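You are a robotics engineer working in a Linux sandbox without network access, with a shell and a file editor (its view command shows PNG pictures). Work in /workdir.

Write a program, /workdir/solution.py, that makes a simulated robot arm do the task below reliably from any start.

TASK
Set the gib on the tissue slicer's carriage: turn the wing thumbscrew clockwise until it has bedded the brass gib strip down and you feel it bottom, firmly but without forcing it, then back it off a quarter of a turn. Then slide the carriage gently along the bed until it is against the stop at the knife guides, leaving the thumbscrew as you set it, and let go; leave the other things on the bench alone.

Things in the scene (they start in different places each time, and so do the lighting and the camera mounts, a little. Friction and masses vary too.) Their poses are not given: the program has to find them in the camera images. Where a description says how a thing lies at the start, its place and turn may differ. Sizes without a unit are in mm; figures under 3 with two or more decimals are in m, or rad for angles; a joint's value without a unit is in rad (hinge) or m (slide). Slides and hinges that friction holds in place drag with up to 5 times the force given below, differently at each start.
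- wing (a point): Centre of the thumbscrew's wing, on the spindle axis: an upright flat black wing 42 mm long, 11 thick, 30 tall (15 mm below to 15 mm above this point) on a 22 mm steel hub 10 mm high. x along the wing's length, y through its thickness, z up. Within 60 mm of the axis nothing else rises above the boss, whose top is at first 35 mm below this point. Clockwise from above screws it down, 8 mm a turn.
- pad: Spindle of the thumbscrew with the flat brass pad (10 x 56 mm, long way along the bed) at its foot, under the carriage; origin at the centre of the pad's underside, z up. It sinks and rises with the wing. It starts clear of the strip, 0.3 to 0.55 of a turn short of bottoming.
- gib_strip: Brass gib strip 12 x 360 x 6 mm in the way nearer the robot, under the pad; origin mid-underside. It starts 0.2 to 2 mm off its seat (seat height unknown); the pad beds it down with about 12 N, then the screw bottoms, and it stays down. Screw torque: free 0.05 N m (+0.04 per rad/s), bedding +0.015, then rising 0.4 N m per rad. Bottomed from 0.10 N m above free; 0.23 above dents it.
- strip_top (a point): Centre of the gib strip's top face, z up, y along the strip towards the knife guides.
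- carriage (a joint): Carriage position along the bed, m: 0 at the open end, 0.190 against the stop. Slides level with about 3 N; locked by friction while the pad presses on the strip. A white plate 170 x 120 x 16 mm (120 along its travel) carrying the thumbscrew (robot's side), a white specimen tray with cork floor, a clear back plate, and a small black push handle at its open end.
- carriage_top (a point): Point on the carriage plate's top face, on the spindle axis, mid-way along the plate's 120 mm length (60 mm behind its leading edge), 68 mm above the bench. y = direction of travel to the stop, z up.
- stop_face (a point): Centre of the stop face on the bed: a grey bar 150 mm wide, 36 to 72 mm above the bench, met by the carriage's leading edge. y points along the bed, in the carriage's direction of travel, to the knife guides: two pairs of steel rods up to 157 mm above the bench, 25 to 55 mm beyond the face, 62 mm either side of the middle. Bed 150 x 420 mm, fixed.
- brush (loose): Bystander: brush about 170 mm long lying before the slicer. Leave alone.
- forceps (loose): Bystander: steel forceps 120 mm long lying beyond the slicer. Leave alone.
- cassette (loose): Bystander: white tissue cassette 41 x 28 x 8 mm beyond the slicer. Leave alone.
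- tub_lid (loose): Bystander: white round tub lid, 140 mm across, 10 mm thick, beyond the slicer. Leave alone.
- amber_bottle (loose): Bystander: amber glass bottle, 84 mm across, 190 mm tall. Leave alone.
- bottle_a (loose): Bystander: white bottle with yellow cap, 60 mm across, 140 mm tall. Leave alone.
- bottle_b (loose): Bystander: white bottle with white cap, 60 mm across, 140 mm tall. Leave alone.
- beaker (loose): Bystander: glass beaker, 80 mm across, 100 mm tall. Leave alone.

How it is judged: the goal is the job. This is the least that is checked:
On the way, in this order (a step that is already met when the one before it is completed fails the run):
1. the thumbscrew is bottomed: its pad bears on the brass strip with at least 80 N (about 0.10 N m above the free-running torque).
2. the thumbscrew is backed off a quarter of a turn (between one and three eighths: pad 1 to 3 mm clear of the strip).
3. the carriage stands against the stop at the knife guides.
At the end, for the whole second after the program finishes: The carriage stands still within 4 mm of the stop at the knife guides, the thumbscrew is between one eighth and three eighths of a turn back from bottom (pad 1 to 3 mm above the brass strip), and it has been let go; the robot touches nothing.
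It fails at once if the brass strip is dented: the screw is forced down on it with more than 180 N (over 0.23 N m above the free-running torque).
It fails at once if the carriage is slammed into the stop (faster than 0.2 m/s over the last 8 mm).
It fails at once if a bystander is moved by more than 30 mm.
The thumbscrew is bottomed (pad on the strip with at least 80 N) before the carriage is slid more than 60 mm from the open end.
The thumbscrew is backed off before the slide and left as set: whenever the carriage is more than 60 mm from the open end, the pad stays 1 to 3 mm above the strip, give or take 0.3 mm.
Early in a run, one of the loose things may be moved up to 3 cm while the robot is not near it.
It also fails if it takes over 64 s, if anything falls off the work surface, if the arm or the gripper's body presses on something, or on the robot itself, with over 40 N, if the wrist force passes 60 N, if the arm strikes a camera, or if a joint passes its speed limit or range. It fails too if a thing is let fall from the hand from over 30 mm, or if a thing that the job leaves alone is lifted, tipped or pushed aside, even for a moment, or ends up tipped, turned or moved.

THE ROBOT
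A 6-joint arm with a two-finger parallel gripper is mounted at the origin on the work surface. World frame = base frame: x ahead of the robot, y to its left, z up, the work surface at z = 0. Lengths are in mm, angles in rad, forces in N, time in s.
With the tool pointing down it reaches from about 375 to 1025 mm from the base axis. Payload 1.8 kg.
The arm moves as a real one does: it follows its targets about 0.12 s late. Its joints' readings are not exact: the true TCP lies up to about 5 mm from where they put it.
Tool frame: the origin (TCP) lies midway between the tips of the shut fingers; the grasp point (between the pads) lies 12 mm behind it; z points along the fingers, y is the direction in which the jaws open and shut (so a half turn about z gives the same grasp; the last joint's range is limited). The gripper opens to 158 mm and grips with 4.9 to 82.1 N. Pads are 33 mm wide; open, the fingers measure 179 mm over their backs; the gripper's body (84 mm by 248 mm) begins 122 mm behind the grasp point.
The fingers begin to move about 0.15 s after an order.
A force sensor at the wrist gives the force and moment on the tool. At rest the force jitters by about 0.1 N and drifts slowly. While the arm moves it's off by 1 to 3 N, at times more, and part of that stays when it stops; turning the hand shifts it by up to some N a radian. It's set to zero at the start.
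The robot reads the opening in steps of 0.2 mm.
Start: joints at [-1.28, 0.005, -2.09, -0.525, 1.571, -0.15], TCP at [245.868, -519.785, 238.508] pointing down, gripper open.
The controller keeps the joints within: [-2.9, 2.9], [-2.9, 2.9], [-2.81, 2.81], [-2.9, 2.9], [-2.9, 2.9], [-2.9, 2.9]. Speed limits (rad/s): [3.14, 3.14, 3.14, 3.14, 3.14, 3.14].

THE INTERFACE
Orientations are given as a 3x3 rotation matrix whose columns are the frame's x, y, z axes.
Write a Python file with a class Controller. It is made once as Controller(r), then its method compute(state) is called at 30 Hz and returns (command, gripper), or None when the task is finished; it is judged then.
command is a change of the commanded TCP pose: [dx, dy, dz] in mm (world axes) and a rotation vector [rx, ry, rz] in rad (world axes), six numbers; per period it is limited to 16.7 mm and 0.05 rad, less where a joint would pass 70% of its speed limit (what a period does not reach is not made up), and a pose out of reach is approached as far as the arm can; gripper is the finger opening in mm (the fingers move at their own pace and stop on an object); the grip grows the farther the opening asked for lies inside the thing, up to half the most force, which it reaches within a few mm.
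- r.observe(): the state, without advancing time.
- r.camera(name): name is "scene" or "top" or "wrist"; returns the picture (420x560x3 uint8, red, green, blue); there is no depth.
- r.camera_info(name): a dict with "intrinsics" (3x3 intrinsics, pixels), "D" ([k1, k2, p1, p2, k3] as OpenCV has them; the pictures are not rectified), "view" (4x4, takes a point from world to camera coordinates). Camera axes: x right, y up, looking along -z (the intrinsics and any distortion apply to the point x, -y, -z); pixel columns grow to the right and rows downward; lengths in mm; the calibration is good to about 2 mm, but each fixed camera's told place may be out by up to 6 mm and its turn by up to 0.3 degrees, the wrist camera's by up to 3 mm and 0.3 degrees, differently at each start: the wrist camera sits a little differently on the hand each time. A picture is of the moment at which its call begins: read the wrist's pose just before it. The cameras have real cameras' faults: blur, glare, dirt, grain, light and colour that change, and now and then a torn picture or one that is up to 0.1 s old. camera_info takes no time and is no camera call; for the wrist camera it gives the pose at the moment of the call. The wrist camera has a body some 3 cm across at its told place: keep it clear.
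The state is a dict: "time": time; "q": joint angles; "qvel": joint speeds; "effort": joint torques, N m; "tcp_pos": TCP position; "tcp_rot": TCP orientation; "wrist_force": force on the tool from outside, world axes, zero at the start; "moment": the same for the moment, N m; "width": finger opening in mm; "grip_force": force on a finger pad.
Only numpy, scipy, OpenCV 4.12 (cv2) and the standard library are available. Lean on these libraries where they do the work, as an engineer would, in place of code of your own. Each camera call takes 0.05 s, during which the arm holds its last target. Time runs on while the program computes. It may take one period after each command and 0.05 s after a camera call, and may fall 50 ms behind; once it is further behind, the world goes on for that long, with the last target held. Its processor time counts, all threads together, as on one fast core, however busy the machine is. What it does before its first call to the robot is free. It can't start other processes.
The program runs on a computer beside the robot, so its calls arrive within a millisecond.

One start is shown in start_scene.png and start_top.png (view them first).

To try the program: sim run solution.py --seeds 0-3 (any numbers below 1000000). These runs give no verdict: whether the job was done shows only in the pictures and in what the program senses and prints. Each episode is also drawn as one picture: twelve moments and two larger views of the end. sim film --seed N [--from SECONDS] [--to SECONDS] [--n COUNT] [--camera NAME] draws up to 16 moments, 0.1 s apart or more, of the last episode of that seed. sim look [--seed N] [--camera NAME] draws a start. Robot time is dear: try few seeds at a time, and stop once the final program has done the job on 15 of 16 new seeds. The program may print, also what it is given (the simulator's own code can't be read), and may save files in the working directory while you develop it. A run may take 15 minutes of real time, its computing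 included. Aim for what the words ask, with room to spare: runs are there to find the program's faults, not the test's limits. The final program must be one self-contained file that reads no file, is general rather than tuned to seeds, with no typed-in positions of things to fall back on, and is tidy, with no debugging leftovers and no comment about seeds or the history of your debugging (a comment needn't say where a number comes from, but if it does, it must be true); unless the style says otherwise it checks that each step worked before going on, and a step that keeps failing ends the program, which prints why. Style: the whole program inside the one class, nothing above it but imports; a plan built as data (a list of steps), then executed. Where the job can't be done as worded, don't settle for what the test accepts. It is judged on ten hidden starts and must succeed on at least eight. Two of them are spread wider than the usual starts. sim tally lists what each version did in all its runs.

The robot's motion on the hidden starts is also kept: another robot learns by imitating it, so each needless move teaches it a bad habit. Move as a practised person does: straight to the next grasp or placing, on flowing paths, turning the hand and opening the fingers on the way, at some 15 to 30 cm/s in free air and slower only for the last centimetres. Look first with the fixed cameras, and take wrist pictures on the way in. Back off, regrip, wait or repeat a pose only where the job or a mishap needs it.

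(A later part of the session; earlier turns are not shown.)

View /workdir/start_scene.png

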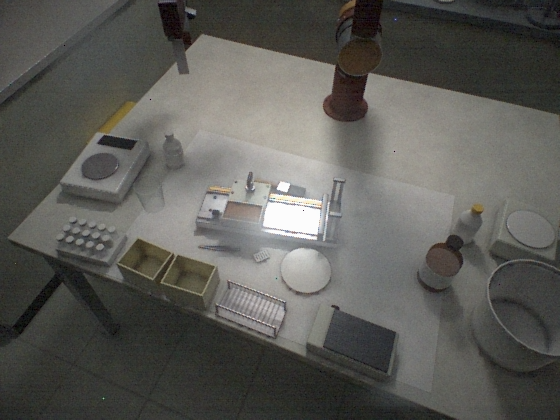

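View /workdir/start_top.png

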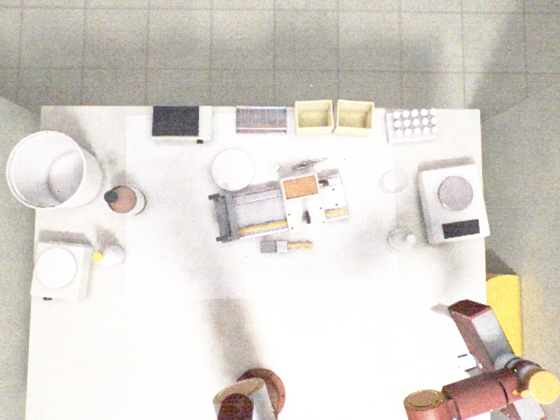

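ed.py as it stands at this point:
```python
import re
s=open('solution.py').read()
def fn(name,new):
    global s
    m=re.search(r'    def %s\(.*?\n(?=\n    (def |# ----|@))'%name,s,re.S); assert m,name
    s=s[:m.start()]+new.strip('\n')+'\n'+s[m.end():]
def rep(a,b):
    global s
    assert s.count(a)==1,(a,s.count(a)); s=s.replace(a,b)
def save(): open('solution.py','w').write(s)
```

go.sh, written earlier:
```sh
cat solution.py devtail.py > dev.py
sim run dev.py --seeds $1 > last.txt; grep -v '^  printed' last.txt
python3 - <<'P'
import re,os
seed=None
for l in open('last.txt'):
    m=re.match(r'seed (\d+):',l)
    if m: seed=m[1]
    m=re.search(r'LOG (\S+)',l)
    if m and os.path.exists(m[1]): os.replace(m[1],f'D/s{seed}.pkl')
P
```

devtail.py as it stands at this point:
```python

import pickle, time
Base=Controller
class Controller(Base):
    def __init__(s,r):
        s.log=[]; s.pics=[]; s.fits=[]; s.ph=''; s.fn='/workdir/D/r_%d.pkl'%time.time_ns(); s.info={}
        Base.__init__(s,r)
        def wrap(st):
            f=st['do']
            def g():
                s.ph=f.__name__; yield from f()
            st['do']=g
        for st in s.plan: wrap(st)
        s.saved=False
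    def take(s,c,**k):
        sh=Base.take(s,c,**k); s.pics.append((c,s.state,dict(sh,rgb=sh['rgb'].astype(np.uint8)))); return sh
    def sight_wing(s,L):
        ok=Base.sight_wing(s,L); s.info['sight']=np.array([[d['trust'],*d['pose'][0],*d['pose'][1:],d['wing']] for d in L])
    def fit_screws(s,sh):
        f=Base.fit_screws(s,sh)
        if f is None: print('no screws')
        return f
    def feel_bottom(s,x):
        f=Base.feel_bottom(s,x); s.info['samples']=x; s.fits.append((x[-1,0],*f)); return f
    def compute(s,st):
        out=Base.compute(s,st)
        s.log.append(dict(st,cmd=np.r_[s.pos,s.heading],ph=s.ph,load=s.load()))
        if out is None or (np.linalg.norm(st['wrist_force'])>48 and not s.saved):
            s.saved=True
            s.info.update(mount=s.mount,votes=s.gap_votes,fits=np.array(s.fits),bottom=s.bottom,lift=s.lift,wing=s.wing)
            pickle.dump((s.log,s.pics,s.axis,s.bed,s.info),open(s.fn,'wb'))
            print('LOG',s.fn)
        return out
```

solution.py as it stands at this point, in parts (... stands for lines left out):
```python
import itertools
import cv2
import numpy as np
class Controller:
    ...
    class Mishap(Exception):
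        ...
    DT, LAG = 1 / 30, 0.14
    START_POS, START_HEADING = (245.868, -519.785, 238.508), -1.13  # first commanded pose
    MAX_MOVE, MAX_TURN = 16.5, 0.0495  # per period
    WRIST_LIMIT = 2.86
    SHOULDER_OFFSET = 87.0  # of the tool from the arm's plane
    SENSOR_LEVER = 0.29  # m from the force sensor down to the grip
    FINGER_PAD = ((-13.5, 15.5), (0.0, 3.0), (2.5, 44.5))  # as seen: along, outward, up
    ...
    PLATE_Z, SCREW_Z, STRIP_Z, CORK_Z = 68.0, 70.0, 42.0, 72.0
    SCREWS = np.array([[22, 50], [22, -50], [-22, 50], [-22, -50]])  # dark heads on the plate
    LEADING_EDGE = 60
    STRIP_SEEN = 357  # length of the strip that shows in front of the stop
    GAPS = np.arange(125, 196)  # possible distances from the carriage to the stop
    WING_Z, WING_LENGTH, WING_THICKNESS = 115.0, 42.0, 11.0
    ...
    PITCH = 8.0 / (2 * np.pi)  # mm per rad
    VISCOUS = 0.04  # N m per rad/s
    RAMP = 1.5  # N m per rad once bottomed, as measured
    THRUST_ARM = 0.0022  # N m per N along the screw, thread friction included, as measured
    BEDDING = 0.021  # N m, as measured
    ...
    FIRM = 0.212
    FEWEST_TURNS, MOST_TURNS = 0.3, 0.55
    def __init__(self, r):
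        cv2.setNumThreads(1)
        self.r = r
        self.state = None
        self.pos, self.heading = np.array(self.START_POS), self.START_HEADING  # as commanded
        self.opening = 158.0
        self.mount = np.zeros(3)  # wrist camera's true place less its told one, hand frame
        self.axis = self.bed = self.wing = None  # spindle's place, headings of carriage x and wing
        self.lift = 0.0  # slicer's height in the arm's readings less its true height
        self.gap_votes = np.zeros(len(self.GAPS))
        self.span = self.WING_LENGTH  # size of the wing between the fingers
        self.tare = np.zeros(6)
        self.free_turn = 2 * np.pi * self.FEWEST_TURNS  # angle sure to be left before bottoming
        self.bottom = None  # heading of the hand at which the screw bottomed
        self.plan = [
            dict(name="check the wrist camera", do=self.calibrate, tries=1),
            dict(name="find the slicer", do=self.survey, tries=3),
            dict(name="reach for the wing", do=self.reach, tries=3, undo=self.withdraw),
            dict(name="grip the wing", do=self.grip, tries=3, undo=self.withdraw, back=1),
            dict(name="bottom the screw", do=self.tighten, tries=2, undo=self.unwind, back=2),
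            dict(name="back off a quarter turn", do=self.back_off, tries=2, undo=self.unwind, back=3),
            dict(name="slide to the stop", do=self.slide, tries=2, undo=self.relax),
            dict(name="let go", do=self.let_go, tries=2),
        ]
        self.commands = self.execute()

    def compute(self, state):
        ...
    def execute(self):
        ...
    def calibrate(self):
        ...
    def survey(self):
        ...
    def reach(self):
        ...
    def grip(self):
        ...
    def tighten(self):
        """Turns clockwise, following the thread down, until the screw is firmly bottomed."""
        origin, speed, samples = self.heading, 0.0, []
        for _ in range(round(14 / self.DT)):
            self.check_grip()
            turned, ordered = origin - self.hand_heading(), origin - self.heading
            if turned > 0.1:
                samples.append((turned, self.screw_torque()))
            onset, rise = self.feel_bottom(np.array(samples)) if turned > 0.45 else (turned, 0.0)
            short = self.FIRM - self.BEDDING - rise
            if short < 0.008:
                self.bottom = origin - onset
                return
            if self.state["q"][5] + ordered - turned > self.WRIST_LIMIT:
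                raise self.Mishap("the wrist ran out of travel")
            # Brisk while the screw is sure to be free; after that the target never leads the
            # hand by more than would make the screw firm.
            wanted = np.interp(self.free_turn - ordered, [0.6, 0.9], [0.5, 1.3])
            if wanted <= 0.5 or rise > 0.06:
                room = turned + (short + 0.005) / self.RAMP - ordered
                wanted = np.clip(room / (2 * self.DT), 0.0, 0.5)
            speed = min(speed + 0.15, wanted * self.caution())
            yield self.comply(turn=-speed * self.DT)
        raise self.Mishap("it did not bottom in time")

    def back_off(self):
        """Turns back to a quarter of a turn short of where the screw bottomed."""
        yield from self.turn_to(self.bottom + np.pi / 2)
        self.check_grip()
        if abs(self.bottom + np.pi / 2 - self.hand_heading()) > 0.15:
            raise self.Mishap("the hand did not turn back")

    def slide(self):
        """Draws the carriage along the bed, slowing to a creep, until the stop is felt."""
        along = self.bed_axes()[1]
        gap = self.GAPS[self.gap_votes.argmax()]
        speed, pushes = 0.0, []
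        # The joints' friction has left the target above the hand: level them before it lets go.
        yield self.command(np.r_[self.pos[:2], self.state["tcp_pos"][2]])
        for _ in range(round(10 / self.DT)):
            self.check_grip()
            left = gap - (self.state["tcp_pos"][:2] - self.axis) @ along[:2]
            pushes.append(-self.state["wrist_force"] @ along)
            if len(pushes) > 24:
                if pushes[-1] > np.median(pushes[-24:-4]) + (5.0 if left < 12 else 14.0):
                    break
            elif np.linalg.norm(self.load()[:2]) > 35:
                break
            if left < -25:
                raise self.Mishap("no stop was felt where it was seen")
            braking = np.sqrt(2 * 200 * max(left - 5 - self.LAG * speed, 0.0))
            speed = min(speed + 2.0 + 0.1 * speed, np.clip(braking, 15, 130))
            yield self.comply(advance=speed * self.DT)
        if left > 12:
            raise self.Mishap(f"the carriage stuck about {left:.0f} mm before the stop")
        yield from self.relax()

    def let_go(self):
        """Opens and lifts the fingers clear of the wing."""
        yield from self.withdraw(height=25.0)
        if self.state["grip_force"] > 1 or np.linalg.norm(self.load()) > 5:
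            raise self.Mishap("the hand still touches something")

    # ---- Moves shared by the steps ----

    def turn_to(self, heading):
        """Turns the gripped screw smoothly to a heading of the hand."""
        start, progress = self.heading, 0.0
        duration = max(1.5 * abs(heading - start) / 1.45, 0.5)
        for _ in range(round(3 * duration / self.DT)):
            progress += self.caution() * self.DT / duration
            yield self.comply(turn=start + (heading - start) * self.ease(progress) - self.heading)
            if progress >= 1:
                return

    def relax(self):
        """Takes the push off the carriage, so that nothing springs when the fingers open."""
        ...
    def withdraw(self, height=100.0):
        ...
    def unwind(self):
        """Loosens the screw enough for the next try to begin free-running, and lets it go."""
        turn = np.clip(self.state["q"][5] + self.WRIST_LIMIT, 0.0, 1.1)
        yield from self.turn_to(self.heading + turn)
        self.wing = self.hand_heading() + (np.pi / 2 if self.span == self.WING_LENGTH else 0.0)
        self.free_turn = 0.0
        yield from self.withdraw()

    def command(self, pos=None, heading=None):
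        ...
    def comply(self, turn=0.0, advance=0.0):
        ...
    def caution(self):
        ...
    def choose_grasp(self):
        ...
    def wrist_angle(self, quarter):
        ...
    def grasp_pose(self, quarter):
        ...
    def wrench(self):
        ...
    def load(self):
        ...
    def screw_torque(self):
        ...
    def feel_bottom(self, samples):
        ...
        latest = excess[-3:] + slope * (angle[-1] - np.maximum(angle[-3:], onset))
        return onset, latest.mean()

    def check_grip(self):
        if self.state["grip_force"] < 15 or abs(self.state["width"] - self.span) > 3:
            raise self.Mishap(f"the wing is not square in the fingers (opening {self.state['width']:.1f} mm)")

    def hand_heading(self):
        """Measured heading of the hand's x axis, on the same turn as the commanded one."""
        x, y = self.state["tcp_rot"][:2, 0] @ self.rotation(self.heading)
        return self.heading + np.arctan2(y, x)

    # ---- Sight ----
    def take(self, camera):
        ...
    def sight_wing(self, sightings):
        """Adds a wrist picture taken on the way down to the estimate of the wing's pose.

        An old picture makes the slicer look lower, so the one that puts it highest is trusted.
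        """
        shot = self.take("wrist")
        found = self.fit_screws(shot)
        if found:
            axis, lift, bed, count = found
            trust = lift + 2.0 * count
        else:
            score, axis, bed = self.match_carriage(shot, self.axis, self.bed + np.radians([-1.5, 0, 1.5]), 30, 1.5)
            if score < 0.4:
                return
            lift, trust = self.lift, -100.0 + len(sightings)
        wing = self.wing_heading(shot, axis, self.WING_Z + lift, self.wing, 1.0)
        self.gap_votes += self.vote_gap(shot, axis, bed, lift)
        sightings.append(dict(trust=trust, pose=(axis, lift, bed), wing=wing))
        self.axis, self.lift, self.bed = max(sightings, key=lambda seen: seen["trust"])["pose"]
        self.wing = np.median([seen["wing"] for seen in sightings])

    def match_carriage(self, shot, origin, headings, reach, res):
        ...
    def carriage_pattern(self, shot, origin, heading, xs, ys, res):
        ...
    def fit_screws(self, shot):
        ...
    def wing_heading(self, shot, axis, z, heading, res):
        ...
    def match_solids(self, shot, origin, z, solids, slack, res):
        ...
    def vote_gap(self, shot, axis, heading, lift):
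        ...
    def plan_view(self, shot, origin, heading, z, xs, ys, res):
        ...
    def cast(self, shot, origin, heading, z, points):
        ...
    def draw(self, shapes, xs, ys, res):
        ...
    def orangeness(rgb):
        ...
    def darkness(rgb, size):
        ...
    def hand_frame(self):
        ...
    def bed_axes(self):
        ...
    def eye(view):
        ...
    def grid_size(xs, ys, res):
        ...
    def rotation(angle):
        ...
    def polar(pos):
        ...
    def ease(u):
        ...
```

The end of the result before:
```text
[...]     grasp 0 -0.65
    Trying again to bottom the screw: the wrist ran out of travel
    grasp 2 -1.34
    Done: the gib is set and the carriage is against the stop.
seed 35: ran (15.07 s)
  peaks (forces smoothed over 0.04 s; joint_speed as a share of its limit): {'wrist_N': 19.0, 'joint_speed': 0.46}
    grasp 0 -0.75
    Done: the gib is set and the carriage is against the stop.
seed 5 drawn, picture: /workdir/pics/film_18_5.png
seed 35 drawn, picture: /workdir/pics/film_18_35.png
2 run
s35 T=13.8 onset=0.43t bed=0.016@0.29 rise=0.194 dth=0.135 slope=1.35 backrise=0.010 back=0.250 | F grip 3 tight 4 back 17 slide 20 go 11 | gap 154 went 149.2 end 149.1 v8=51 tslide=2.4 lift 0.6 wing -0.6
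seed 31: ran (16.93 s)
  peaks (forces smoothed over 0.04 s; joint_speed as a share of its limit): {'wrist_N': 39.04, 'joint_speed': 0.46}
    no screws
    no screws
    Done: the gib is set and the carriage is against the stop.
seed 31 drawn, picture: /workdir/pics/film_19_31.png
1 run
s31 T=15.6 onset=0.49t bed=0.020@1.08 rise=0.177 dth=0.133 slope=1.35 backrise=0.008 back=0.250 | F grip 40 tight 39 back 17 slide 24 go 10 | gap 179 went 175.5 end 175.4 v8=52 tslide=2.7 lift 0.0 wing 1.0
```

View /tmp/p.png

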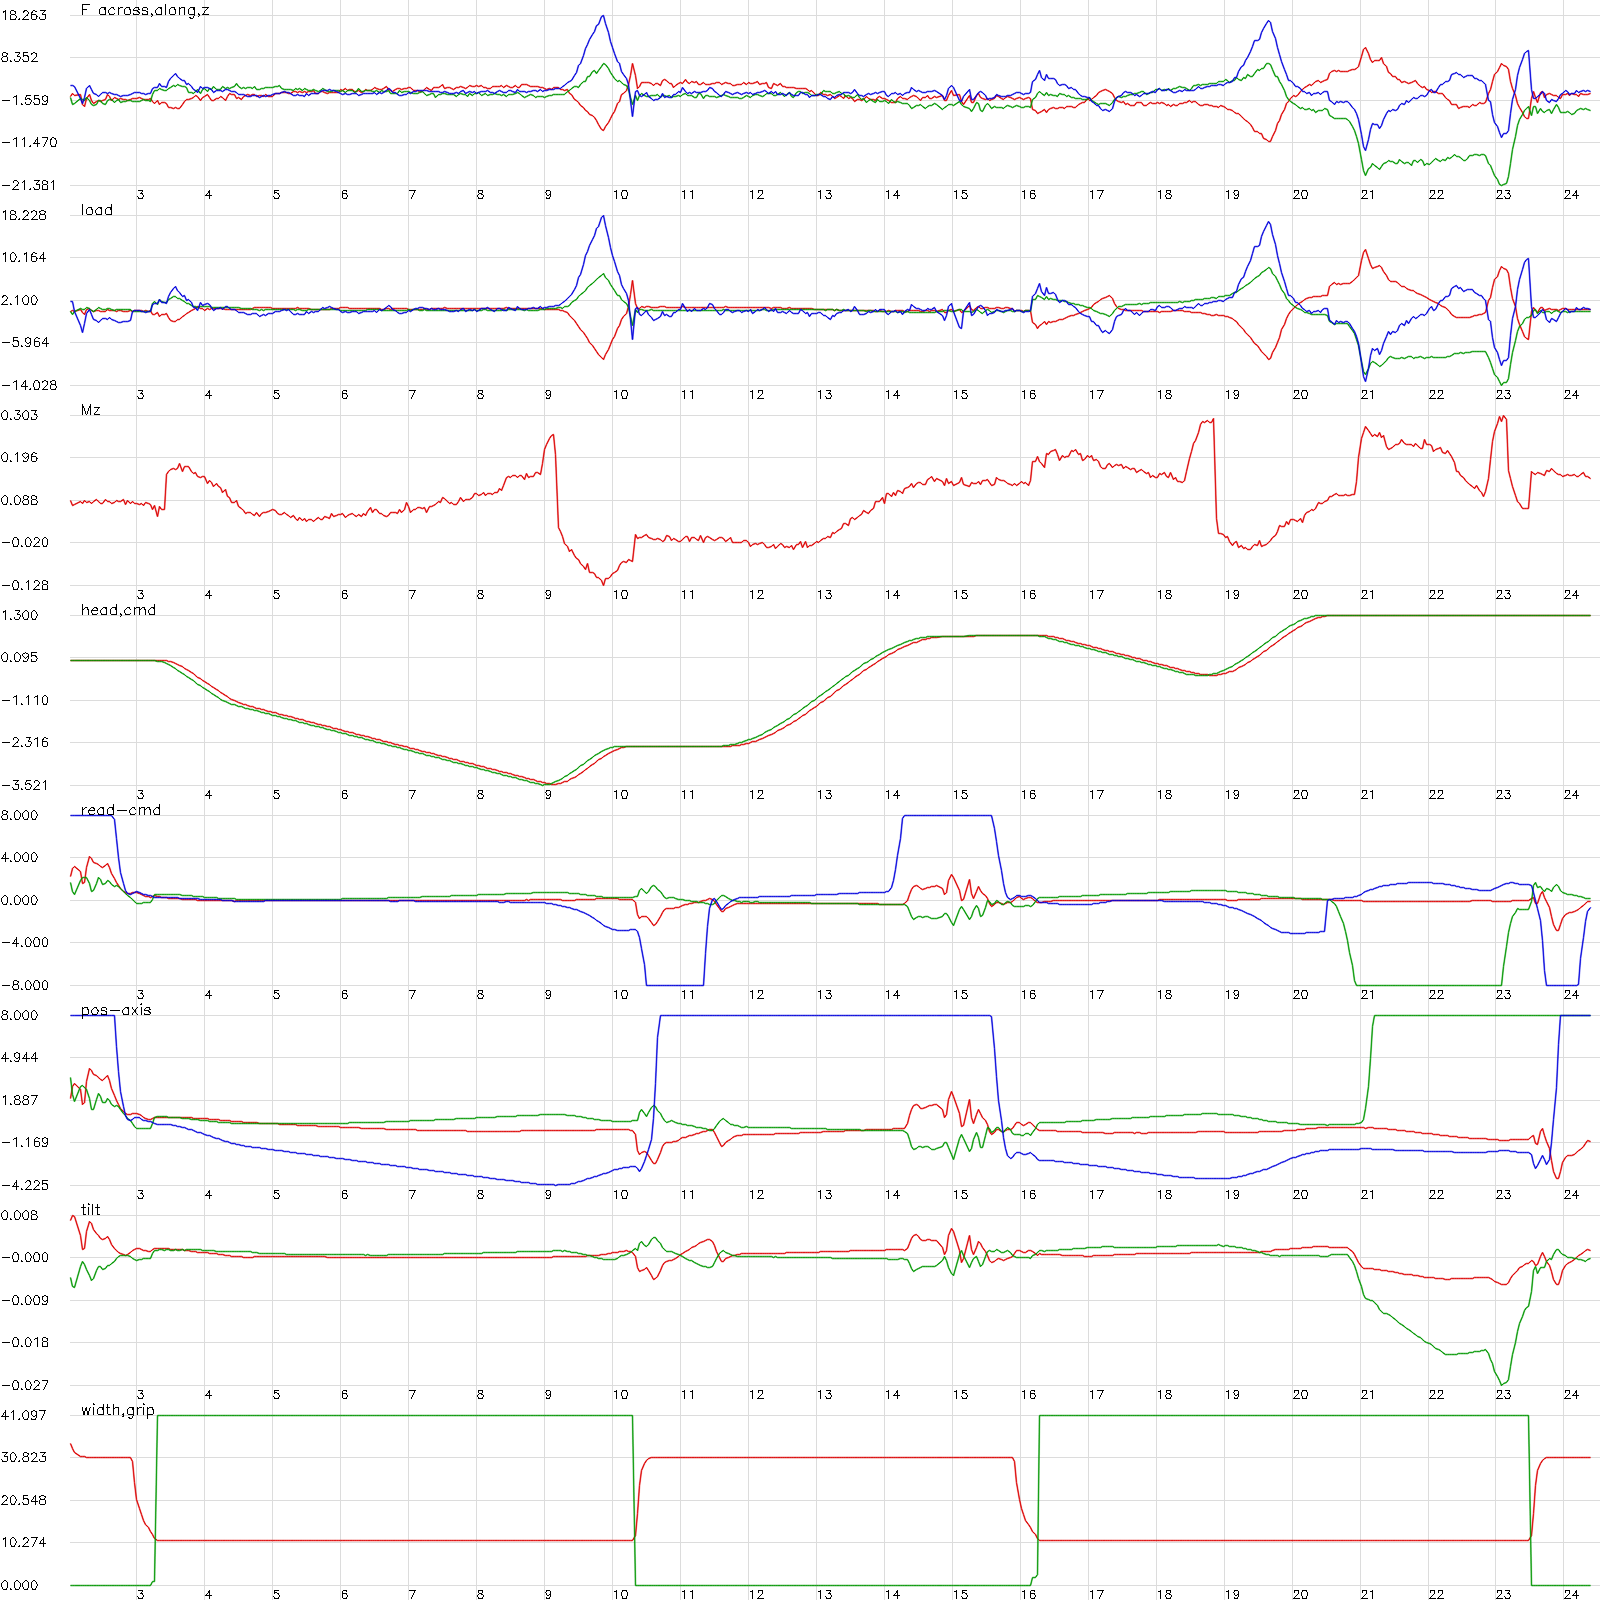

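```bash
cd /workdir; cat > e4.py <<'E'
from ed import *
fn('slide','''
    def slide(self):
        """Draws the carriage along the bed, slowing to a creep, until the stop is felt."""
        along = self.bed_axes()[1]
        gap = self.GAPS[self.gap_votes.argmax()]
        speed, pushes, travels = 0.0, [], []
        # Joint friction leaves the target above the hand, which would tug as the joints start.
        yield self.command(np.r_[self.pos[:2], self.state["tcp_pos"][2]])
        for _ in range(round(10 / self.DT)):
            self.check_grip()
            travels.append((self.state["tcp_pos"][:2] - self.axis) @ along[:2])
            pushes.append(-self.state["wrist_force"] @ along)
            left = gap - travels[-1]
            if len(pushes) > 24:
                stalled = travels[-1] - travels[-4] < 0.6
                if pushes[-1] > np.median(pushes[-24:-4]) + (5.0 if stalled else 14.0):
                    break
            elif np.linalg.norm(self.load()[:2]) > 35:
                break
            if left < -25:
                raise self.Mishap("no stop was felt where it was seen")
            braking = np.sqrt(2 * 200 * max(left - 6 - self.LAG * speed, 0.0))
            speed = min(speed + 2.0 + 0.1 * speed, np.clip(braking, 15, 130))
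            yield self.comply(advance=speed * self.DT)
        else:
            raise self.Mishap("the stop was not reached in time")
        if left > 12:
            raise self.Mishap(f"the carriage stuck about {left:.0f} mm before the stop")
        print(f"Stop felt after {travels[-1]:.0f} mm; it was seen {gap} mm away.")
        self.axis, self.wing = self.state["tcp_pos"][:2], self.held_wing()
        yield from self.relax()
''')
rep('''            raise self.Mishap("the hand still touches something")
''','''            raise self.Mishap("the hand still touches something")

    def inspect(self):
        """Checks in a wrist picture that letting go disturbed neither carriage nor screw."""
        axis, wing, sightings = self.axis, self.wing, []
        self.sight_wing(sightings)
        yield self.command()
        if not sightings:
            raise self.Mishap("the carriage does not show in the wrist picture")
        moved, turned = abs((self.axis - axis) @ self.bed_axes()[1, :2]), abs(self.wing - wing)
        self.axis, self.wing = axis, wing
        change = f"the carriage is {moved:.1f} mm and the wing {np.degrees(turned):.0f} degrees from where they were set"
        if moved > 3.5 or turned > 0.4:
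            raise self.Mishap(change)
        print(f"Let go: {change}.")
''')
rep('''            dict(name="let go", do=self.let_go, tries=2),
''','''            dict(name="let go", do=self.let_go, tries=2),
            dict(name="confirm the result", do=self.inspect, tries=3),
''')
rep("self.wing = self.hand_heading() + (np.pi / 2 if self.span == self.WING_LENGTH else 0.0)\n        self.free_turn = 0.0","self.wing, self.free_turn = self.held_wing(), 0.0")
rep('''    def hand_heading(self):''','''    def held_wing(self):
        """Heading of the wing while it is gripped."""
        return self.hand_heading() + (np.pi / 2 if self.span == self.WING_LENGTH else 0.0)

    def hand_heading(self):''')
rep('''                self.bottom = origin - onset
''','''                self.bottom = origin - onset
                print(f"Bottomed after {onset / (2 * np.pi):.2f} of a turn; tightened {turned - onset:.2f} rad more,"
                      f" to {self.BEDDING + rise:.3f} N m above free-running.")
''')
rep('''"""Adds a wrist picture taken on the way down to the estimate of the wing's pose.

        An old picture makes the slicer look lower, so the one that puts it highest is trusted.''','''"""Adds a wrist picture to the estimate of the wing's pose.

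        On the way down an old picture makes the slicer look lower, so the one that puts it
        highest is trusted most.''')
save()
E
python3 e4.py; sed -i "s/pickle.dump((s.log,s.pics,s.axis,s.bed,s.info)/pickle.dump((s.log,s.pics,s.ax0,s.bed0,s.info)/; s/        out=Base.compute(s,st)/        out=Base.compute(s,st)\n        if s.ph in ('reach','grip'): s.ax0,s.bed0,s.w0=s.axis,s.bed,s.wing/; s/wing=s.wing)/wing=s.w0)/" devtail.py
sed -i 's/gap {125+info\[.votes.\].argmax()} //' an.py
bash go.sh 25,28,44,47 | grep -v LOG; python3 an.py 25 28 44 47; cat solution.py
```

```text
seed 25: ran (14.52 s)
  peaks (forces smoothed over 0.04 s; joint_speed as a share of its limit): {'wrist_N': 24.2, 'joint_speed': 0.46}
    Bottomed after 0.30 of a turn; tightened 0.13 rad more, to 0.207 N m above free-running.
    Stop felt after 184 mm; it was seen 186 mm away.
    Let go: the carriage is 0.4 mm and the wing 0 degrees from where they were set.
    Done: the gib is set and the carriage is against the stop.
seed 28: ran (17.18 s)
  peaks (forces smoothed over 0.04 s; joint_speed as a share of its limit): {'wrist_N': 19.69, 'joint_speed': 0.46}
    Bottomed after 0.53 of a turn; tightened 0.12 rad more, to 0.205 N m above free-running.
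    Stop felt after 142 mm; it was seen 144 mm away.
    Let go: the carriage is 0.3 mm and the wing 2 degrees from where they were set.
    Done: the gib is set and the carriage is against the stop.
seed 44: ran (17.35 s)
  peaks (forces smoothed over 0.04 s; joint_speed as a share of its limit): {'wrist_N': 25.59, 'joint_speed': 0.45}
    Bottomed after 0.51 of a turn; tightened 0.12 rad more, to 0.208 N m above free-running.
    Stop felt after 158 mm; it was seen 159 mm away.
    no screws
    Let go: the carriage is 0.0 mm and the wing 0 degrees from where they were set.
    Done: the gib is set and the carriage is against the stop.
seed 47: ran (16.52 s)
  peaks (forces smoothed over 0.04 s; joint_speed as a share of its limit): {'wrist_N': 26.09, 'joint_speed': 0.45}
    Bottomed after 0.44 of a turn; tightened 0.12 rad more, to 0.206 N m above free-running.
    Stop felt after 144 mm; it was seen 145 mm away.
    Let go: the carriage is 1.3 mm and the wing 1 degrees from where they were set.
    Done: the gib is set and the carriage is against the stop.
seed 25 drawn, picture: /workdir/pics/film_23_25.png
seed 28 drawn, picture: /workdir/pics/film_23_28.png
seed 44 drawn, picture: /workdir/pics/film_23_44.png
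seed 47 drawn, picture: /workdir/pics/film_23_47.png
4 run
s25 T=13.2 onset=0.30t bed=0.020@0.46 rise=0.193 dth=0.135 slope=1.38 backrise=0.007 back=0.250 | F grip 1 tight 2 back 25 slide 21 go 7 | went 184.5 end 184.4 v8=42 tslide=3.1 lift -1.2 wing -0.9
s28 T=15.9 onset=0.53t bed=0.021@0.60 rise=0.188 dth=0.129 slope=1.43 backrise=0.007 back=0.250 | F grip 3 tight 6 back 21 slide 15 go 12 | went 141.6 end 141.6 v8=49 tslide=2.5 lift -2.7 wing -0.7
s44 T=16.1 onset=0.51t bed=0.017@1.10 rise=0.189 dth=0.132 slope=1.41 backrise=0.009 back=0.250 | F grip 5 tight 8 back 26 slide 28 go 21 | went 157.7 end 157.5 v8=38 tslide=2.8 lift 0.4 wing -0.4
s47 T=15.2 onset=0.44t bed=0.021@1.45 rise=0.186 dth=0.131 slope=1.43 backrise=0.003 back=0.250 | F grip 5 tight 10 back 27 slide 22 go 24 | went 143.8 end 143.6 v8=35 tslide=2.7 lift -1.3 wing -0.6
import itertools

import cv2
import numpy as np


class Controller:
    """Sets the slicer's gib with the thumbscrew, then slides the carriage to its stop.

    The wing is gripped once, the way round that leaves the wrist enough travel for the whole
    turn, and that grip also slides the carriage, so the screw stays as it was set.
    Each step of the plan is a generator of commands that raises Mishap if its check fails.
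    Units are mm, rad, s, N and N m. The carriage frame has its origin on the spindle axis,
    x across the bed towards the tray and y towards the stop.
    """

    class Mishap(Exception):
        """A step did not work; the text says why."""

    # Robot
    DT, LAG = 1 / 30, 0.14
    START_POS, START_HEADING = (245.868, -519.785, 238.508), -1.13  # first commanded pose
    MAX_MOVE, MAX_TURN = 16.5, 0.0495  # per period
    WRIST_LIMIT = 2.86
    SHOULDER_OFFSET = 87.0  # of the tool from the arm's plane
    SENSOR_LEVER = 0.29  # m from the force sensor down to the grip
    FINGER_PAD = ((-13.5, 15.5), (0.0, 3.0), (2.5, 44.5))  # as seen: along, outward, up

    # Slicer
    PLATE_Z, SCREW_Z, STRIP_Z, CORK_Z = 68.0, 70.0, 42.0, 72.0
    SCREWS = np.array([[22, 50], [22, -50], [-22, 50], [-22, -50]])  # dark heads on the plate
    LEADING_EDGE = 60
    STRIP_SEEN = 357  # length of the strip that shows in front of the stop
    GAPS = np.arange(125, 196)  # possible distances from the carriage to the stop
    WING_Z, WING_LENGTH, WING_THICKNESS = 115.0, 42.0, 11.0

    # Thumbscrew
    PITCH = 8.0 / (2 * np.pi)  # mm per rad
    VISCOUS = 0.04  # N m per rad/s
    RAMP = 1.5  # N m per rad once bottomed, as measured
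    THRUST_ARM = 0.0022  # N m per N along the screw, thread friction included, as measured
    BEDDING = 0.021  # N m, as measured
    # Torque aimed for above free-running: under the 0.23 N m said to dent the strip, yet about
    # 95 N on the pad, which needs 80 N.
    FIRM = 0.212
    FEWEST_TURNS, MOST_TURNS = 0.3, 0.55

    def __init__(self, r):
        cv2.setNumThreads(1)
        self.r = r
        self.state = None
        self.pos, self.heading = np.array(self.START_POS), self.START_HEADING  # as commanded
        self.opening = 158.0
        self.mount = np.zeros(3)  # wrist camera's true place less its told one, hand frame
        self.axis = self.bed = self.wing = None  # spindle's place, headings of carriage x and wing
        self.lift = 0.0  # slicer's height in the arm's readings less its true height
        self.gap_votes = np.zeros(len(self.GAPS))
        self.span = self.WING_LENGTH  # size of the wing between the fingers
        self.tare = np.zeros(6)
        self.free_turn = 2 * np.pi * self.FEWEST_TURNS  # angle sure to be left before bottoming
        self.bottom = None  # heading of the hand at which the screw bottomed
        self.plan = [
            dict(name="check the wrist camera", do=self.calibrate, tries=1),
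            dict(name="find the slicer", do=self.survey, tries=3),
            dict(name="reach for the wing", do=self.reach, tries=3, undo=self.withdraw),
            dict(name="grip the wing", do=self.grip, tries=3, undo=self.withdraw, back=1),
            dict(name="bottom the screw", do=self.tighten, tries=2, undo=self.unwind, back=2),
            dict(name="back off a quarter turn", do=self.back_off, tries=2, undo=self.unwind, back=3),
            dict(name="slide to the stop", do=self.slide, tries=2, undo=self.relax),
            dict(name="let go", do=self.let_go, tries=2),
            dict(name="confirm the result", do=self.inspect, tries=3),
        ]
        self.commands = self.execute()

    def compute(self, state):
        self.state = state
        return next(self.commands, None)

    def execute(self):
        """Runs the plan. A failed step is undone and the plan resumes `back` steps before it."""
        failures = [0] * len(self.plan)
        index = 0
        while index < len(self.plan):
            step = self.plan[index]
            try:
                yield from step["do"]()
                index += 1
            except self.Mishap as why:
                failures[index] += 1
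                if "undo" in step:
                    yield from step["undo"]()
                if failures[index] >= step["tries"]:
                    print(f"Stopped: could not {step['name']}: {why}")
                    if self.state["grip_force"] > 1:
                        yield from self.withdraw()
                    return
                print(f"Trying again to {step['name']}: {why}")
                index -= step.get("back", 0)
        print("Done: the gib is set and the carriage is against the stop.")

    # ---- Steps ----

    def calibrate(self):
        """Finds the wrist camera's mounting error from where it sees the two finger pads."""
        shot = self.take("wrist")
        view = shot["view"] @ self.hand_frame()
        shot.update(view=view, eye=self.eye(view))
        level, rows, shifts = 20.0, [], []
        for side in (-1, 1):
            centre = np.array([0.0, side * self.state["width"] / 2])
            pad = np.array(list(itertools.product(*self.FINGER_PAD))) * [1, side, 1]
            (_, shift), = self.match_solids(shot, centre, level, [pad], slack=7.0, res=0.25)
            rows.append(np.c_[np.eye(2), (centre - shot["eye"][:2]) / (shot["eye"][2] - level)])
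            shifts.append(-shift)
        error, misfit = np.linalg.lstsq(np.vstack(rows), np.hstack(shifts), rcond=None)[:2]
        if misfit[0] < 2.0 and np.abs(error).max() < 6.5:
            self.mount = error
        else:
            print("The finger pads do not show clearly: using the wrist camera's told place.")
        yield self.command()

    def survey(self):
        """Finds the carriage, the wing's heading and the gap to the stop with a fixed camera."""
        middle = np.array([600.0, 0.0])  # of the area searched
        for camera in ("top", "scene"):
            shot = self.take(camera)
            _, axis, bed = self.match_carriage(shot, middle, np.radians(np.arange(-72, 73, 8)), 390, 6.0)
            score, axis, bed = self.match_carriage(shot, axis, bed + np.radians(np.arange(-6, 7, 1.5)), 20, 2.0)
            yield self.command()
            if score > 0.45:
                self.axis, self.bed = axis, bed
                self.wing = self.wing_heading(shot, axis, self.WING_Z, bed, 2.0)
                self.gap_votes += self.vote_gap(shot, axis, bed, 0.0)
                return
        raise self.Mishap("the carriage shows in neither fixed camera")

    def reach(self):
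        """One flowing move round the base and down over the wing, aimed by wrist pictures."""
        quarter = self.choose_grasp()
        start = np.r_[self.polar(self.pos), self.heading]
        goal = self.grasp_pose(quarter)
        distance = np.hypot(goal[0] - start[0], (goal[1] - start[1]) * (goal[0] + start[0]) / 2)
        crossing = max(1.5 * distance / 320, 1.5 * abs(goal[3] - start[3]) / 1.45, 0.8)
        descent, overlap = 1.5, 0.7
        looks, sightings = [0.42, 0.6, 0.72], []  # shares of the descent at which to look
        for t in itertools.count(self.DT, self.DT):
            aim = self.grasp_pose(quarter)
            goal += 0.2 * (aim - goal)
            across, down = self.ease(t / crossing), self.ease((t - crossing + overlap) / descent)
            radius, azimuth, z, heading = start + (goal - start) * [across, across, down, across]
            self.opening += np.clip(self.span + 20 - self.opening, -2.5, 2.5)
            yield self.command([radius * np.cos(azimuth), radius * np.sin(azimuth), z], heading)
            if looks and down >= looks[0]:
                self.sight_wing(sightings)
                looks = [] if len(sightings) >= 2 and abs(self.lift) < 1.5 else looks[1:]
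                if not looks and not sightings:
                    raise self.Mishap("the carriage does not show in the wrist pictures")
                if abs(self.wrist_angle(quarter)) > self.WRIST_LIMIT:
                    raise self.Mishap("the wing stands beyond the wrist's range")
                self.tare = self.wrench()
            elif not looks and self.load()[2] > 12:
                raise self.Mishap("the fingers met something on the way down")
            elif down >= 1 and abs(aim[3] - self.heading) < 0.01:
                return

    def grip(self):
        """Closes gently, giving way so that the hand centres itself on the wing."""
        self.opening = self.span + 8
        for _ in range(5):
            self.opening -= 0.8
            yield self.command()
        self.tare = self.wrench()
        for _ in range(45):
            self.opening = max(self.opening - 0.8, self.span - 8)
            yield self.comply() if self.state["grip_force"] > 2 else self.command()
            if self.state["grip_force"] > 35:
                break
        self.check_grip()

    def tighten(self):
        """Turns clockwise, following the thread down, until the screw is firmly bottomed."""
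        origin, speed, samples = self.heading, 0.0, []
        for _ in range(round(14 / self.DT)):
            self.check_grip()
            turned, ordered = origin - self.hand_heading(), origin - self.heading
            if turned > 0.1:
                samples.append((turned, self.screw_torque()))
            onset, rise = self.feel_bottom(np.array(samples)) if turned > 0.45 else (turned, 0.0)
            short = self.FIRM - self.BEDDING - rise
            if short < 0.008:
                self.bottom = origin - onset
                print(f"Bottomed after {onset / (2 * np.pi):.2f} of a turn; tightened {turned - onset:.2f} rad more,"
                      f" to {self.BEDDING + rise:.3f} N m above free-running.")
                return
            if self.state["q"][5] + ordered - turned > self.WRIST_LIMIT:
                raise self.Mishap("the wrist ran out of travel")
            # Brisk while the screw is sure to be free; after that the target never leads the
            # hand by more than would make the screw firm.
            wanted = np.interp(self.free_turn - ordered, [0.6, 0.9], [0.5, 1.3])
            if wanted <= 0.5 or rise > 0.06:
                room = turned + (short + 0.005) / self.RAMP - ordered
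                wanted = np.clip(room / (2 * self.DT), 0.0, 0.5)
            speed = min(speed + 0.15, wanted * self.caution())
            yield self.comply(turn=-speed * self.DT)
        raise self.Mishap("it did not bottom in time")

    def back_off(self):
        """Turns back to a quarter of a turn short of where the screw bottomed."""
        yield from self.turn_to(self.bottom + np.pi / 2)
        self.check_grip()
        if abs(self.bottom + np.pi / 2 - self.hand_heading()) > 0.15:
            raise self.Mishap("the hand did not turn back")

    def slide(self):
        """Draws the carriage along the bed, slowing to a creep, until the stop is felt."""
        along = self.bed_axes()[1]
        gap = self.GAPS[self.gap_votes.argmax()]
        speed, pushes, travels = 0.0, [], []
        # Joint friction leaves the target above the hand, which would tug as the joints start.
        yield self.command(np.r_[self.pos[:2], self.state["tcp_pos"][2]])
        for _ in range(round(10 / self.DT)):
            self.check_grip()
            travels.append((self.state["tcp_pos"][:2] - self.axis) @ along[:2])
            pushes.append(-self.state["wrist_force"] @ along)
            left = gap - travels[-1]
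            if len(pushes) > 24:
                stalled = travels[-1] - travels[-4] < 0.6
                if pushes[-1] > np.median(pushes[-24:-4]) + (5.0 if stalled else 14.0):
                    break
            elif np.linalg.norm(self.load()[:2]) > 35:
                break
            if left < -25:
                raise self.Mishap("no stop was felt where it was seen")
            braking = np.sqrt(2 * 200 * max(left - 6 - self.LAG * speed, 0.0))
            speed = min(speed + 2.0 + 0.1 * speed, np.clip(braking, 15, 130))
            yield self.comply(advance=speed * self.DT)
        else:
            raise self.Mishap("the stop was not reached in time")
        if left > 12:
            raise self.Mishap(f"the carriage stuck about {left:.0f} mm before the stop")
< truncated lines 275-337 >
...d(self, pos=None, heading=None):
        """The command that takes the target towards a pose; by default it holds still."""
        move = np.zeros(3) if pos is None else pos - self.pos
        move *= self.MAX_MOVE / max(np.linalg.norm(move), self.MAX_MOVE)
        turn = 0.0 if heading is None else np.clip(heading - self.heading, -self.MAX_TURN, self.MAX_TURN)
        self.pos, self.heading = self.pos + move, self.heading + turn
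        return np.r_[move, 0.0, 0.0, turn], self.opening

    def comply(self, turn=0.0, advance=0.0):
        """Turns with the thread or advances along the bed, giving way across it and vertically."""
        across, along = self.bed_axes()
        load = self.load()
        sideways = 4.0 * (self.state["tcp_pos"] - self.pos) @ across + 0.06 * load @ across
        give = (sideways * across + [0, 0, 0.28 * load[2]]) * self.DT
        return self.command(self.pos + give + advance * along + [0, 0, self.PITCH * turn], self.heading + turn)

    def caution(self):
        """Share of the usual turning speed to use: less while the hand is under load."""
        return np.clip((40 - np.linalg.norm(self.load())) / 20, 0.0, 1.0)

    def choose_grasp(self):
        """Quarter turns from the wing's length to the hand's x axis, leaving the wrist room.

        The wing is taken by its ends (an odd number) where it can be, else by its flats.
        """
        first, last = 0.1 - self.WRIST_LIMIT, self.WRIST_LIMIT - 2 * np.pi * self.MOST_TURNS - 0.25
        quarter = max((k for k in range(-6, 7) if first < self.wrist_angle(k) < last), key=lambda k: k % 2)
        self.span = self.WING_LENGTH if quarter % 2 else self.WING_THICKNESS
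        return quarter

    def wrist_angle(self, quarter):
        """The last joint's angle with the hand on the wing."""
        radius, azimuth, _, heading = self.grasp_pose(quarter)
        return azimuth - np.arcsin(self.SHOULDER_OFFSET / radius) - heading

    def grasp_pose(self, quarter):
        """Radius, azimuth, height and heading, with the fingertips 7 mm above the hub."""
        return np.r_[self.polar([*self.axis, self.WING_Z + self.lift - 8]), self.wing + quarter * np.pi / 2]

    # ---- Touch ----

    def wrench(self):
        return np.r_[self.state["wrist_force"], self.state["moment"]]

    def load(self):
        """Force on the fingers. Its level part comes from the moment, which drifts far less."""
        _, _, fz, mx, my, _ = self.wrench() - self.tare
        return np.array([-my / self.SENSOR_LEVER, mx / self.SENSOR_LEVER, fz])

    def screw_torque(self):
        """Clockwise torque on the screw, less its viscous part, plus what pressing down adds."""
        rate = self.state["qvel"][5] - self.state["qvel"][0]
        torque = -self.state["moment"] @ self.state["tcp_rot"][:, 2]
        return torque - self.VISCOUS * rate + self.THRUST_ARM * self.load()[2]

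    def feel_bottom(self, samples):
        """Angle at which the screw bottomed, and the torque's rise since; no rise if it has not.

        A ramp is sought at the end of the latest (angle, torque) samples. Its rise is measured
        from a line through the samples before it, which follows the sensor's drift and allows
        for the step at which the bedding began.
        """
        angle, torque = samples[samples[:, 0] > samples[-1, 0] - 0.8].T
        onsets = np.arange(angle[-1] - 0.01, angle[0] + 0.25, -0.005)
        if not len(onsets):
            return angle[-1], 0.0
        ramps = np.maximum(angle - onsets[:, None], 0.0)
        lines = np.linalg.qr(np.vander(angle, 2))[0]
        ramps -= ramps @ lines @ lines.T
        sizes = np.linalg.norm(ramps, axis=1)
        best = np.argmax(ramps @ torque / sizes)
        onset, slope = onsets[best], ramps[best] @ torque / sizes[best] ** 2
        if slope < 0.25:
            return angle[-1], 0.0
        x, y = angle[angle < onset], torque[angle < onset]
        bedded = y[:, None] + self.BEDDING * (x[:, None] < x[x < onset - 0.1])
        fits, misfits = np.polyfit(x, bedded, 1, full=True)[:2]
        excess = torque - np.polyval(fits[:, misfits.argmin()], angle)
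        latest = excess[-3:] + slope * (angle[-1] - np.maximum(angle[-3:], onset))
        return onset, latest.mean()

    def check_grip(self):
        if self.state["grip_force"] < 15 or abs(self.state["width"] - self.span) > 3:
            raise self.Mishap(f"the wing is not square in the fingers (opening {self.state['width']:.1f} mm)")

    def held_wing(self):
        """Heading of the wing while it is gripped."""
        return self.hand_heading() + (np.pi / 2 if self.span == self.WING_LENGTH else 0.0)

    def hand_heading(self):
        """Measured heading of the hand's x axis, on the same turn as the commanded one."""
        x, y = self.state["tcp_rot"][:2, 0] @ self.rotation(self.heading)
        return self.heading + np.arctan2(y, x)

    # ---- Sight ----

    def take(self, camera):
        """A picture, with its camera's pose in OpenCV's axes."""
        info = self.r.camera_info(camera)
        view = np.diag([1.0, -1.0, -1.0]) @ info["view"][:3]
        if camera == "wrist":
            view[:, 3] -= view[:, :3] @ self.hand_frame()[:3, :3] @ self.mount
        return dict(rgb=self.r.camera(camera).astype(np.float32), K=info["intrinsics"], D=info["D"],
                    view=view, eye=self.eye(view))

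    def sight_wing(self, sightings):
        """Adds a wrist picture to the estimate of the wing's pose.

        On the way down an old picture makes the slicer look lower, so the one that puts it
        highest is trusted most.
        """
        shot = self.take("wrist")
        found = self.fit_screws(shot)
        if found:
            axis, lift, bed, count = found
            trust = lift + 2.0 * count
        else:
            score, axis, bed = self.match_carriage(shot, self.axis, self.bed + np.radians([-1.5, 0, 1.5]), 30, 1.5)
            if score < 0.4:
                return
            lift, trust = self.lift, -100.0 + len(sightings)
        wing = self.wing_heading(shot, axis, self.WING_Z + lift, self.wing, 1.0)
        self.gap_votes += self.vote_gap(shot, axis, bed, lift)
        sightings.append(dict(trust=trust, pose=(axis, lift, bed), wing=wing))
        self.axis, self.lift, self.bed = max(sightings, key=lambda seen: seen["trust"])["pose"]
        self.wing = np.median([seen["wing"] for seen in sightings])

    def match_carriage(self, shot, origin, headings, reach, res):
        """Best (score, axis, heading) of the carriage's pattern within `reach` of `origin`."""
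        xs, ys, margin = np.array([-36, 144]), np.array([-108, 180]), np.array([-reach, reach])
        best = (-np.inf, origin, 0.0)
        for heading in headings:
            rgb = self.plan_view(shot, origin, heading, self.PLATE_Z, xs + margin, ys + margin, res)
            orange, dark = cv2.split(self.carriage_pattern(shot, origin, heading, xs, ys, res))
            scores = (0.7 * cv2.matchTemplate(self.orangeness(rgb), orange, cv2.TM_CCOEFF_NORMED)
                      + 0.3 * cv2.matchTemplate(self.darkness(rgb, int(30 / res) | 1), dark, cv2.TM_CCOEFF_NORMED))
            _, score, _, at = cv2.minMaxLoc(scores)
            if score > best[0]:
                best = (score, origin + self.rotation(heading) @ (np.array(at) * res - reach), heading)
        return best

    def carriage_pattern(self, shot, origin, heading, xs, ys, res):
        """Where a plan view of the carriage is orange (channel 0) and dark (channel 1)."""
        parts = [  # centre, half sizes, height, colour
            (0, 38, 6, 158, self.STRIP_Z, (1, 0)),
            (51, 0, 85, 60, self.PLATE_Z, (0, 0)),
            (100, 0, 30, 51, self.CORK_Z, (1, 0)),
            (0, 0, 12, 8, self.WING_Z, (0, 1)),
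        ] + [(x, y, 3.5, 3.5, self.SCREW_Z, (0, 1)) for x, y in self.SCREWS]
        shapes = []
        for x, y, dx, dy, z, colour in parts:
            box = list(itertools.product((x - dx, x + dx), (y - dy, y + dy), (z,)))
            shapes.append((self.cast(shot, origin, heading, self.PLATE_Z, box), colour))
        return cv2.GaussianBlur(self.draw(shapes, xs, ys, res), (0, 0), 2.5 / res)

    def fit_screws(self, shot):
        """(axis, lift, heading, screws used) of the carriage from its screw heads, or None."""
        reach = 30
        half = self.SCREWS[0] + 10 + reach
        rgb = self.plan_view(shot, self.axis, self.bed, self.SCREW_Z, (-half[0], half[0]), (-half[1], half[1]), 1.0)
        dark = self.darkness(rgb, 15)
        spots = cv2.GaussianBlur(dark, (0, 0), 2.0) - cv2.GaussianBlur(dark, (0, 0), 5.0)
        near = np.minimum(cv2.dilate(spots, np.ones((5, 5), np.uint8)), 0.2) + 0.1 * spots
        votes = sum(near[j - reach:j + reach + 1, i - reach:i + reach + 1] for i, j in self.SCREWS + half)
        shift = np.array(cv2.minMaxLoc(votes)[3]) - reach
        model, seen = [], []
        for screw in self.SCREWS:
            i, j = screw + shift + half - 4
            _, peak, _, (di, dj) = cv2.minMaxLoc(spots[j:j + 9, i:i + 9])
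            i, j = i + di - 5, j + dj - 5
            m = cv2.moments(np.maximum(spots[j:j + 11, i:i + 11] - 0.4 * peak, 0))
            if peak > 0.03:
                model.append(screw)
                seen.append([i + m["m10"] / m["m00"], j + m["m01"] / m["m00"]] - half)
        if len(seen) < 3:
            return None
        fit, inliers = cv2.estimateAffinePartial2D(np.float32(model), np.float32(seen), ransacReprojThreshold=1.2)
        if fit is None or inliers.sum() < 3:
            return None
        scale, eye = np.hypot(*fit[:, 0]), shot["eye"]
        axis = eye[:2] + (self.axis + self.rotation(self.bed) @ fit[:, 2] - eye[:2]) / scale
        lift, turn = (eye[2] - self.SCREW_Z) * (1 - 1 / scale), np.arctan2(fit[1, 0], fit[0, 0])
        return (axis, lift, self.bed + turn, int(inliers.sum())) if -18 < lift < 10 and abs(turn) < 0.12 else None

    def wing_heading(self, shot, axis, z, heading, res):
        """The wing's heading, within a quarter turn of `heading`, from its outline."""
        rim = np.array([(i * x, j * y) for i in (-1, 1) for j in (-1, 1) for x, y in ((20.7, 2.5), (18.0, 5.3))])
        for degrees in (np.arange(-90, 90, 7.5), np.arange(-5, 6)):
            headings = heading + np.radians(degrees)
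            solids = [[(x, y, z + dz) for x, y in rim @ self.rotation(h).T for dz in (-13, 13)] for h in headings]
            scores = [score for score, _ in self.match_solids(shot, axis, z, solids, slack=2 * res, res=res)]
            heading = headings[np.argmax(scores)]
        return heading

    def match_solids(self, shot, origin, z, solids, slack, res):
        """Best (score, shift) of each dark convex solid's outline within `slack` of `origin`."""
        inner = np.array([-30.0, 30.0])
        outer = inner + [-slack, slack]
        dark = -np.log(self.plan_view(shot, origin, 0.0, z, outer, outer, res).mean(axis=2) + 5.0)
        found = []
        for solid in solids:
            mask = self.draw([(self.cast(shot, origin, 0.0, z, solid), (1.0,))], inner, inner, res)
            edge = cv2.GaussianBlur(mask, (0, 0), 0.7) - cv2.GaussianBlur(mask, (0, 0), 3.0)
            _, score, _, at = cv2.minMaxLoc(cv2.matchTemplate(dark, edge / np.linalg.norm(edge), cv2.TM_CCORR))
            found.append((score, np.array(at) * res - slack))
        return found

    def vote_gap(self, shot, axis, heading, lift):
        """Evidence for each of GAPS from the two ends of the brass strip, one being at the stop."""
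        first, window = -190, 10
        rgb = self.plan_view(shot, axis, heading, self.STRIP_Z + lift, (-16, 16), (first, 280), 1.0)
        orange = self.orangeness(rgb)
        brass = orange[:, 12:21].mean(axis=1) - (orange[:, :6] + orange[:, -6:]).mean(axis=1) / 2
        ending = np.convolve(brass, np.sign(np.arange(-window, window + 1)) / window, mode="same")
        stop = self.GAPS + self.LEADING_EDGE - first
        return ending[stop] - ending[stop - self.STRIP_SEEN]

    def plan_view(self, shot, origin, heading, z, xs, ys, res):
        """The picture laid out on the level plane z; columns run along x, rows along y."""
        plane = np.zeros((4, 3))
        plane[:2, :2] = self.rotation(heading) * res
        plane[:, 2] = [*(origin + self.rotation(heading) @ [xs[0], ys[0]]), z, 1.0]
        maps = cv2.initUndistortRectifyMap(shot["K"], shot["D"], np.linalg.inv(shot["view"] @ plane), np.eye(3),
                                           self.grid_size(xs, ys, res), cv2.CV_32FC1)
        return cv2.remap(shot["rgb"], *maps, cv2.INTER_LINEAR, borderMode=cv2.BORDER_REPLICATE)

    def cast(self, shot, origin, heading, z, points):
        """Where points given in a plan view's frame appear in it, parallax included."""
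        points, eye = np.asarray(points, float), shot["eye"]
        foot = (eye[:2] - origin) @ self.rotation(heading)
        return foot + (points[:, :2] - foot) * (eye[2] - z) / (eye[2] - points[:, 2:])

    def draw(self, shapes, xs, ys, res):
        """Paints the convex hulls of (points, colour) shapes on a plan view's grid."""
        size, fine = self.grid_size(xs, ys, res), 3
        canvas = np.zeros((size[1] * fine, size[0] * fine, len(shapes[0][1])), np.float32)
        for points, colour in shapes:
            pixels = (points - [xs[0], ys[0]]) / res * fine + (fine - 1) / 2
            cv2.fillConvexPoly(canvas, cv2.convexHull(np.round(pixels * 16).astype(np.int32)), colour, shift=4)
        return cv2.resize(canvas, size, interpolation=cv2.INTER_AREA)

    @staticmethod
    def orangeness(rgb):
        return (rgb[..., 0] - rgb[..., 2]) / (rgb.sum(axis=2) + 30.0)

    @staticmethod
    def darkness(rgb, size):
        """How much darker than their surroundings things under `size` pixels across are."""
        grey = cv2.GaussianBlur(rgb.mean(axis=2), (0, 0), 0.8) + 5.0
        return 1.0 - grey / cv2.morphologyEx(grey, cv2.MORPH_CLOSE, np.ones((size, size), np.uint8))

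    # ---- Geometry ----

    def hand_frame(self):
        """The tool frame turned over, so that z points up the fingers."""
        frame = np.eye(4)
        frame[:3, :3], frame[:3, 3] = self.state["tcp_rot"] * [1, -1, -1], self.state["tcp_pos"]
        return frame

    def bed_axes(self):
        """Unit vectors across the bed and along it towards the stop."""
        return np.c_[self.rotation(self.bed).T, np.zeros(2)]

    @staticmethod
    def eye(view):
        return -view[:, :3].T @ view[:, 3]

    @staticmethod
    def grid_size(xs, ys, res):
        return round((xs[1] - xs[0]) / res) + 1, round((ys[1] - ys[0]) / res) + 1

    @staticmethod
    def rotation(angle):
        return np.array([[np.cos(angle), -np.sin(angle)], [np.sin(angle), np.cos(angle)]])

    @staticmethod
    def polar(pos):
        return np.array([np.hypot(pos[0], pos[1]), np.arctan2(pos[1], pos[0]), pos[2]])

    @staticmethod
    def ease(u):
        u = np.clip(u, 0.0, 1.0)
        return u * u * (3 - 2 * u)
```

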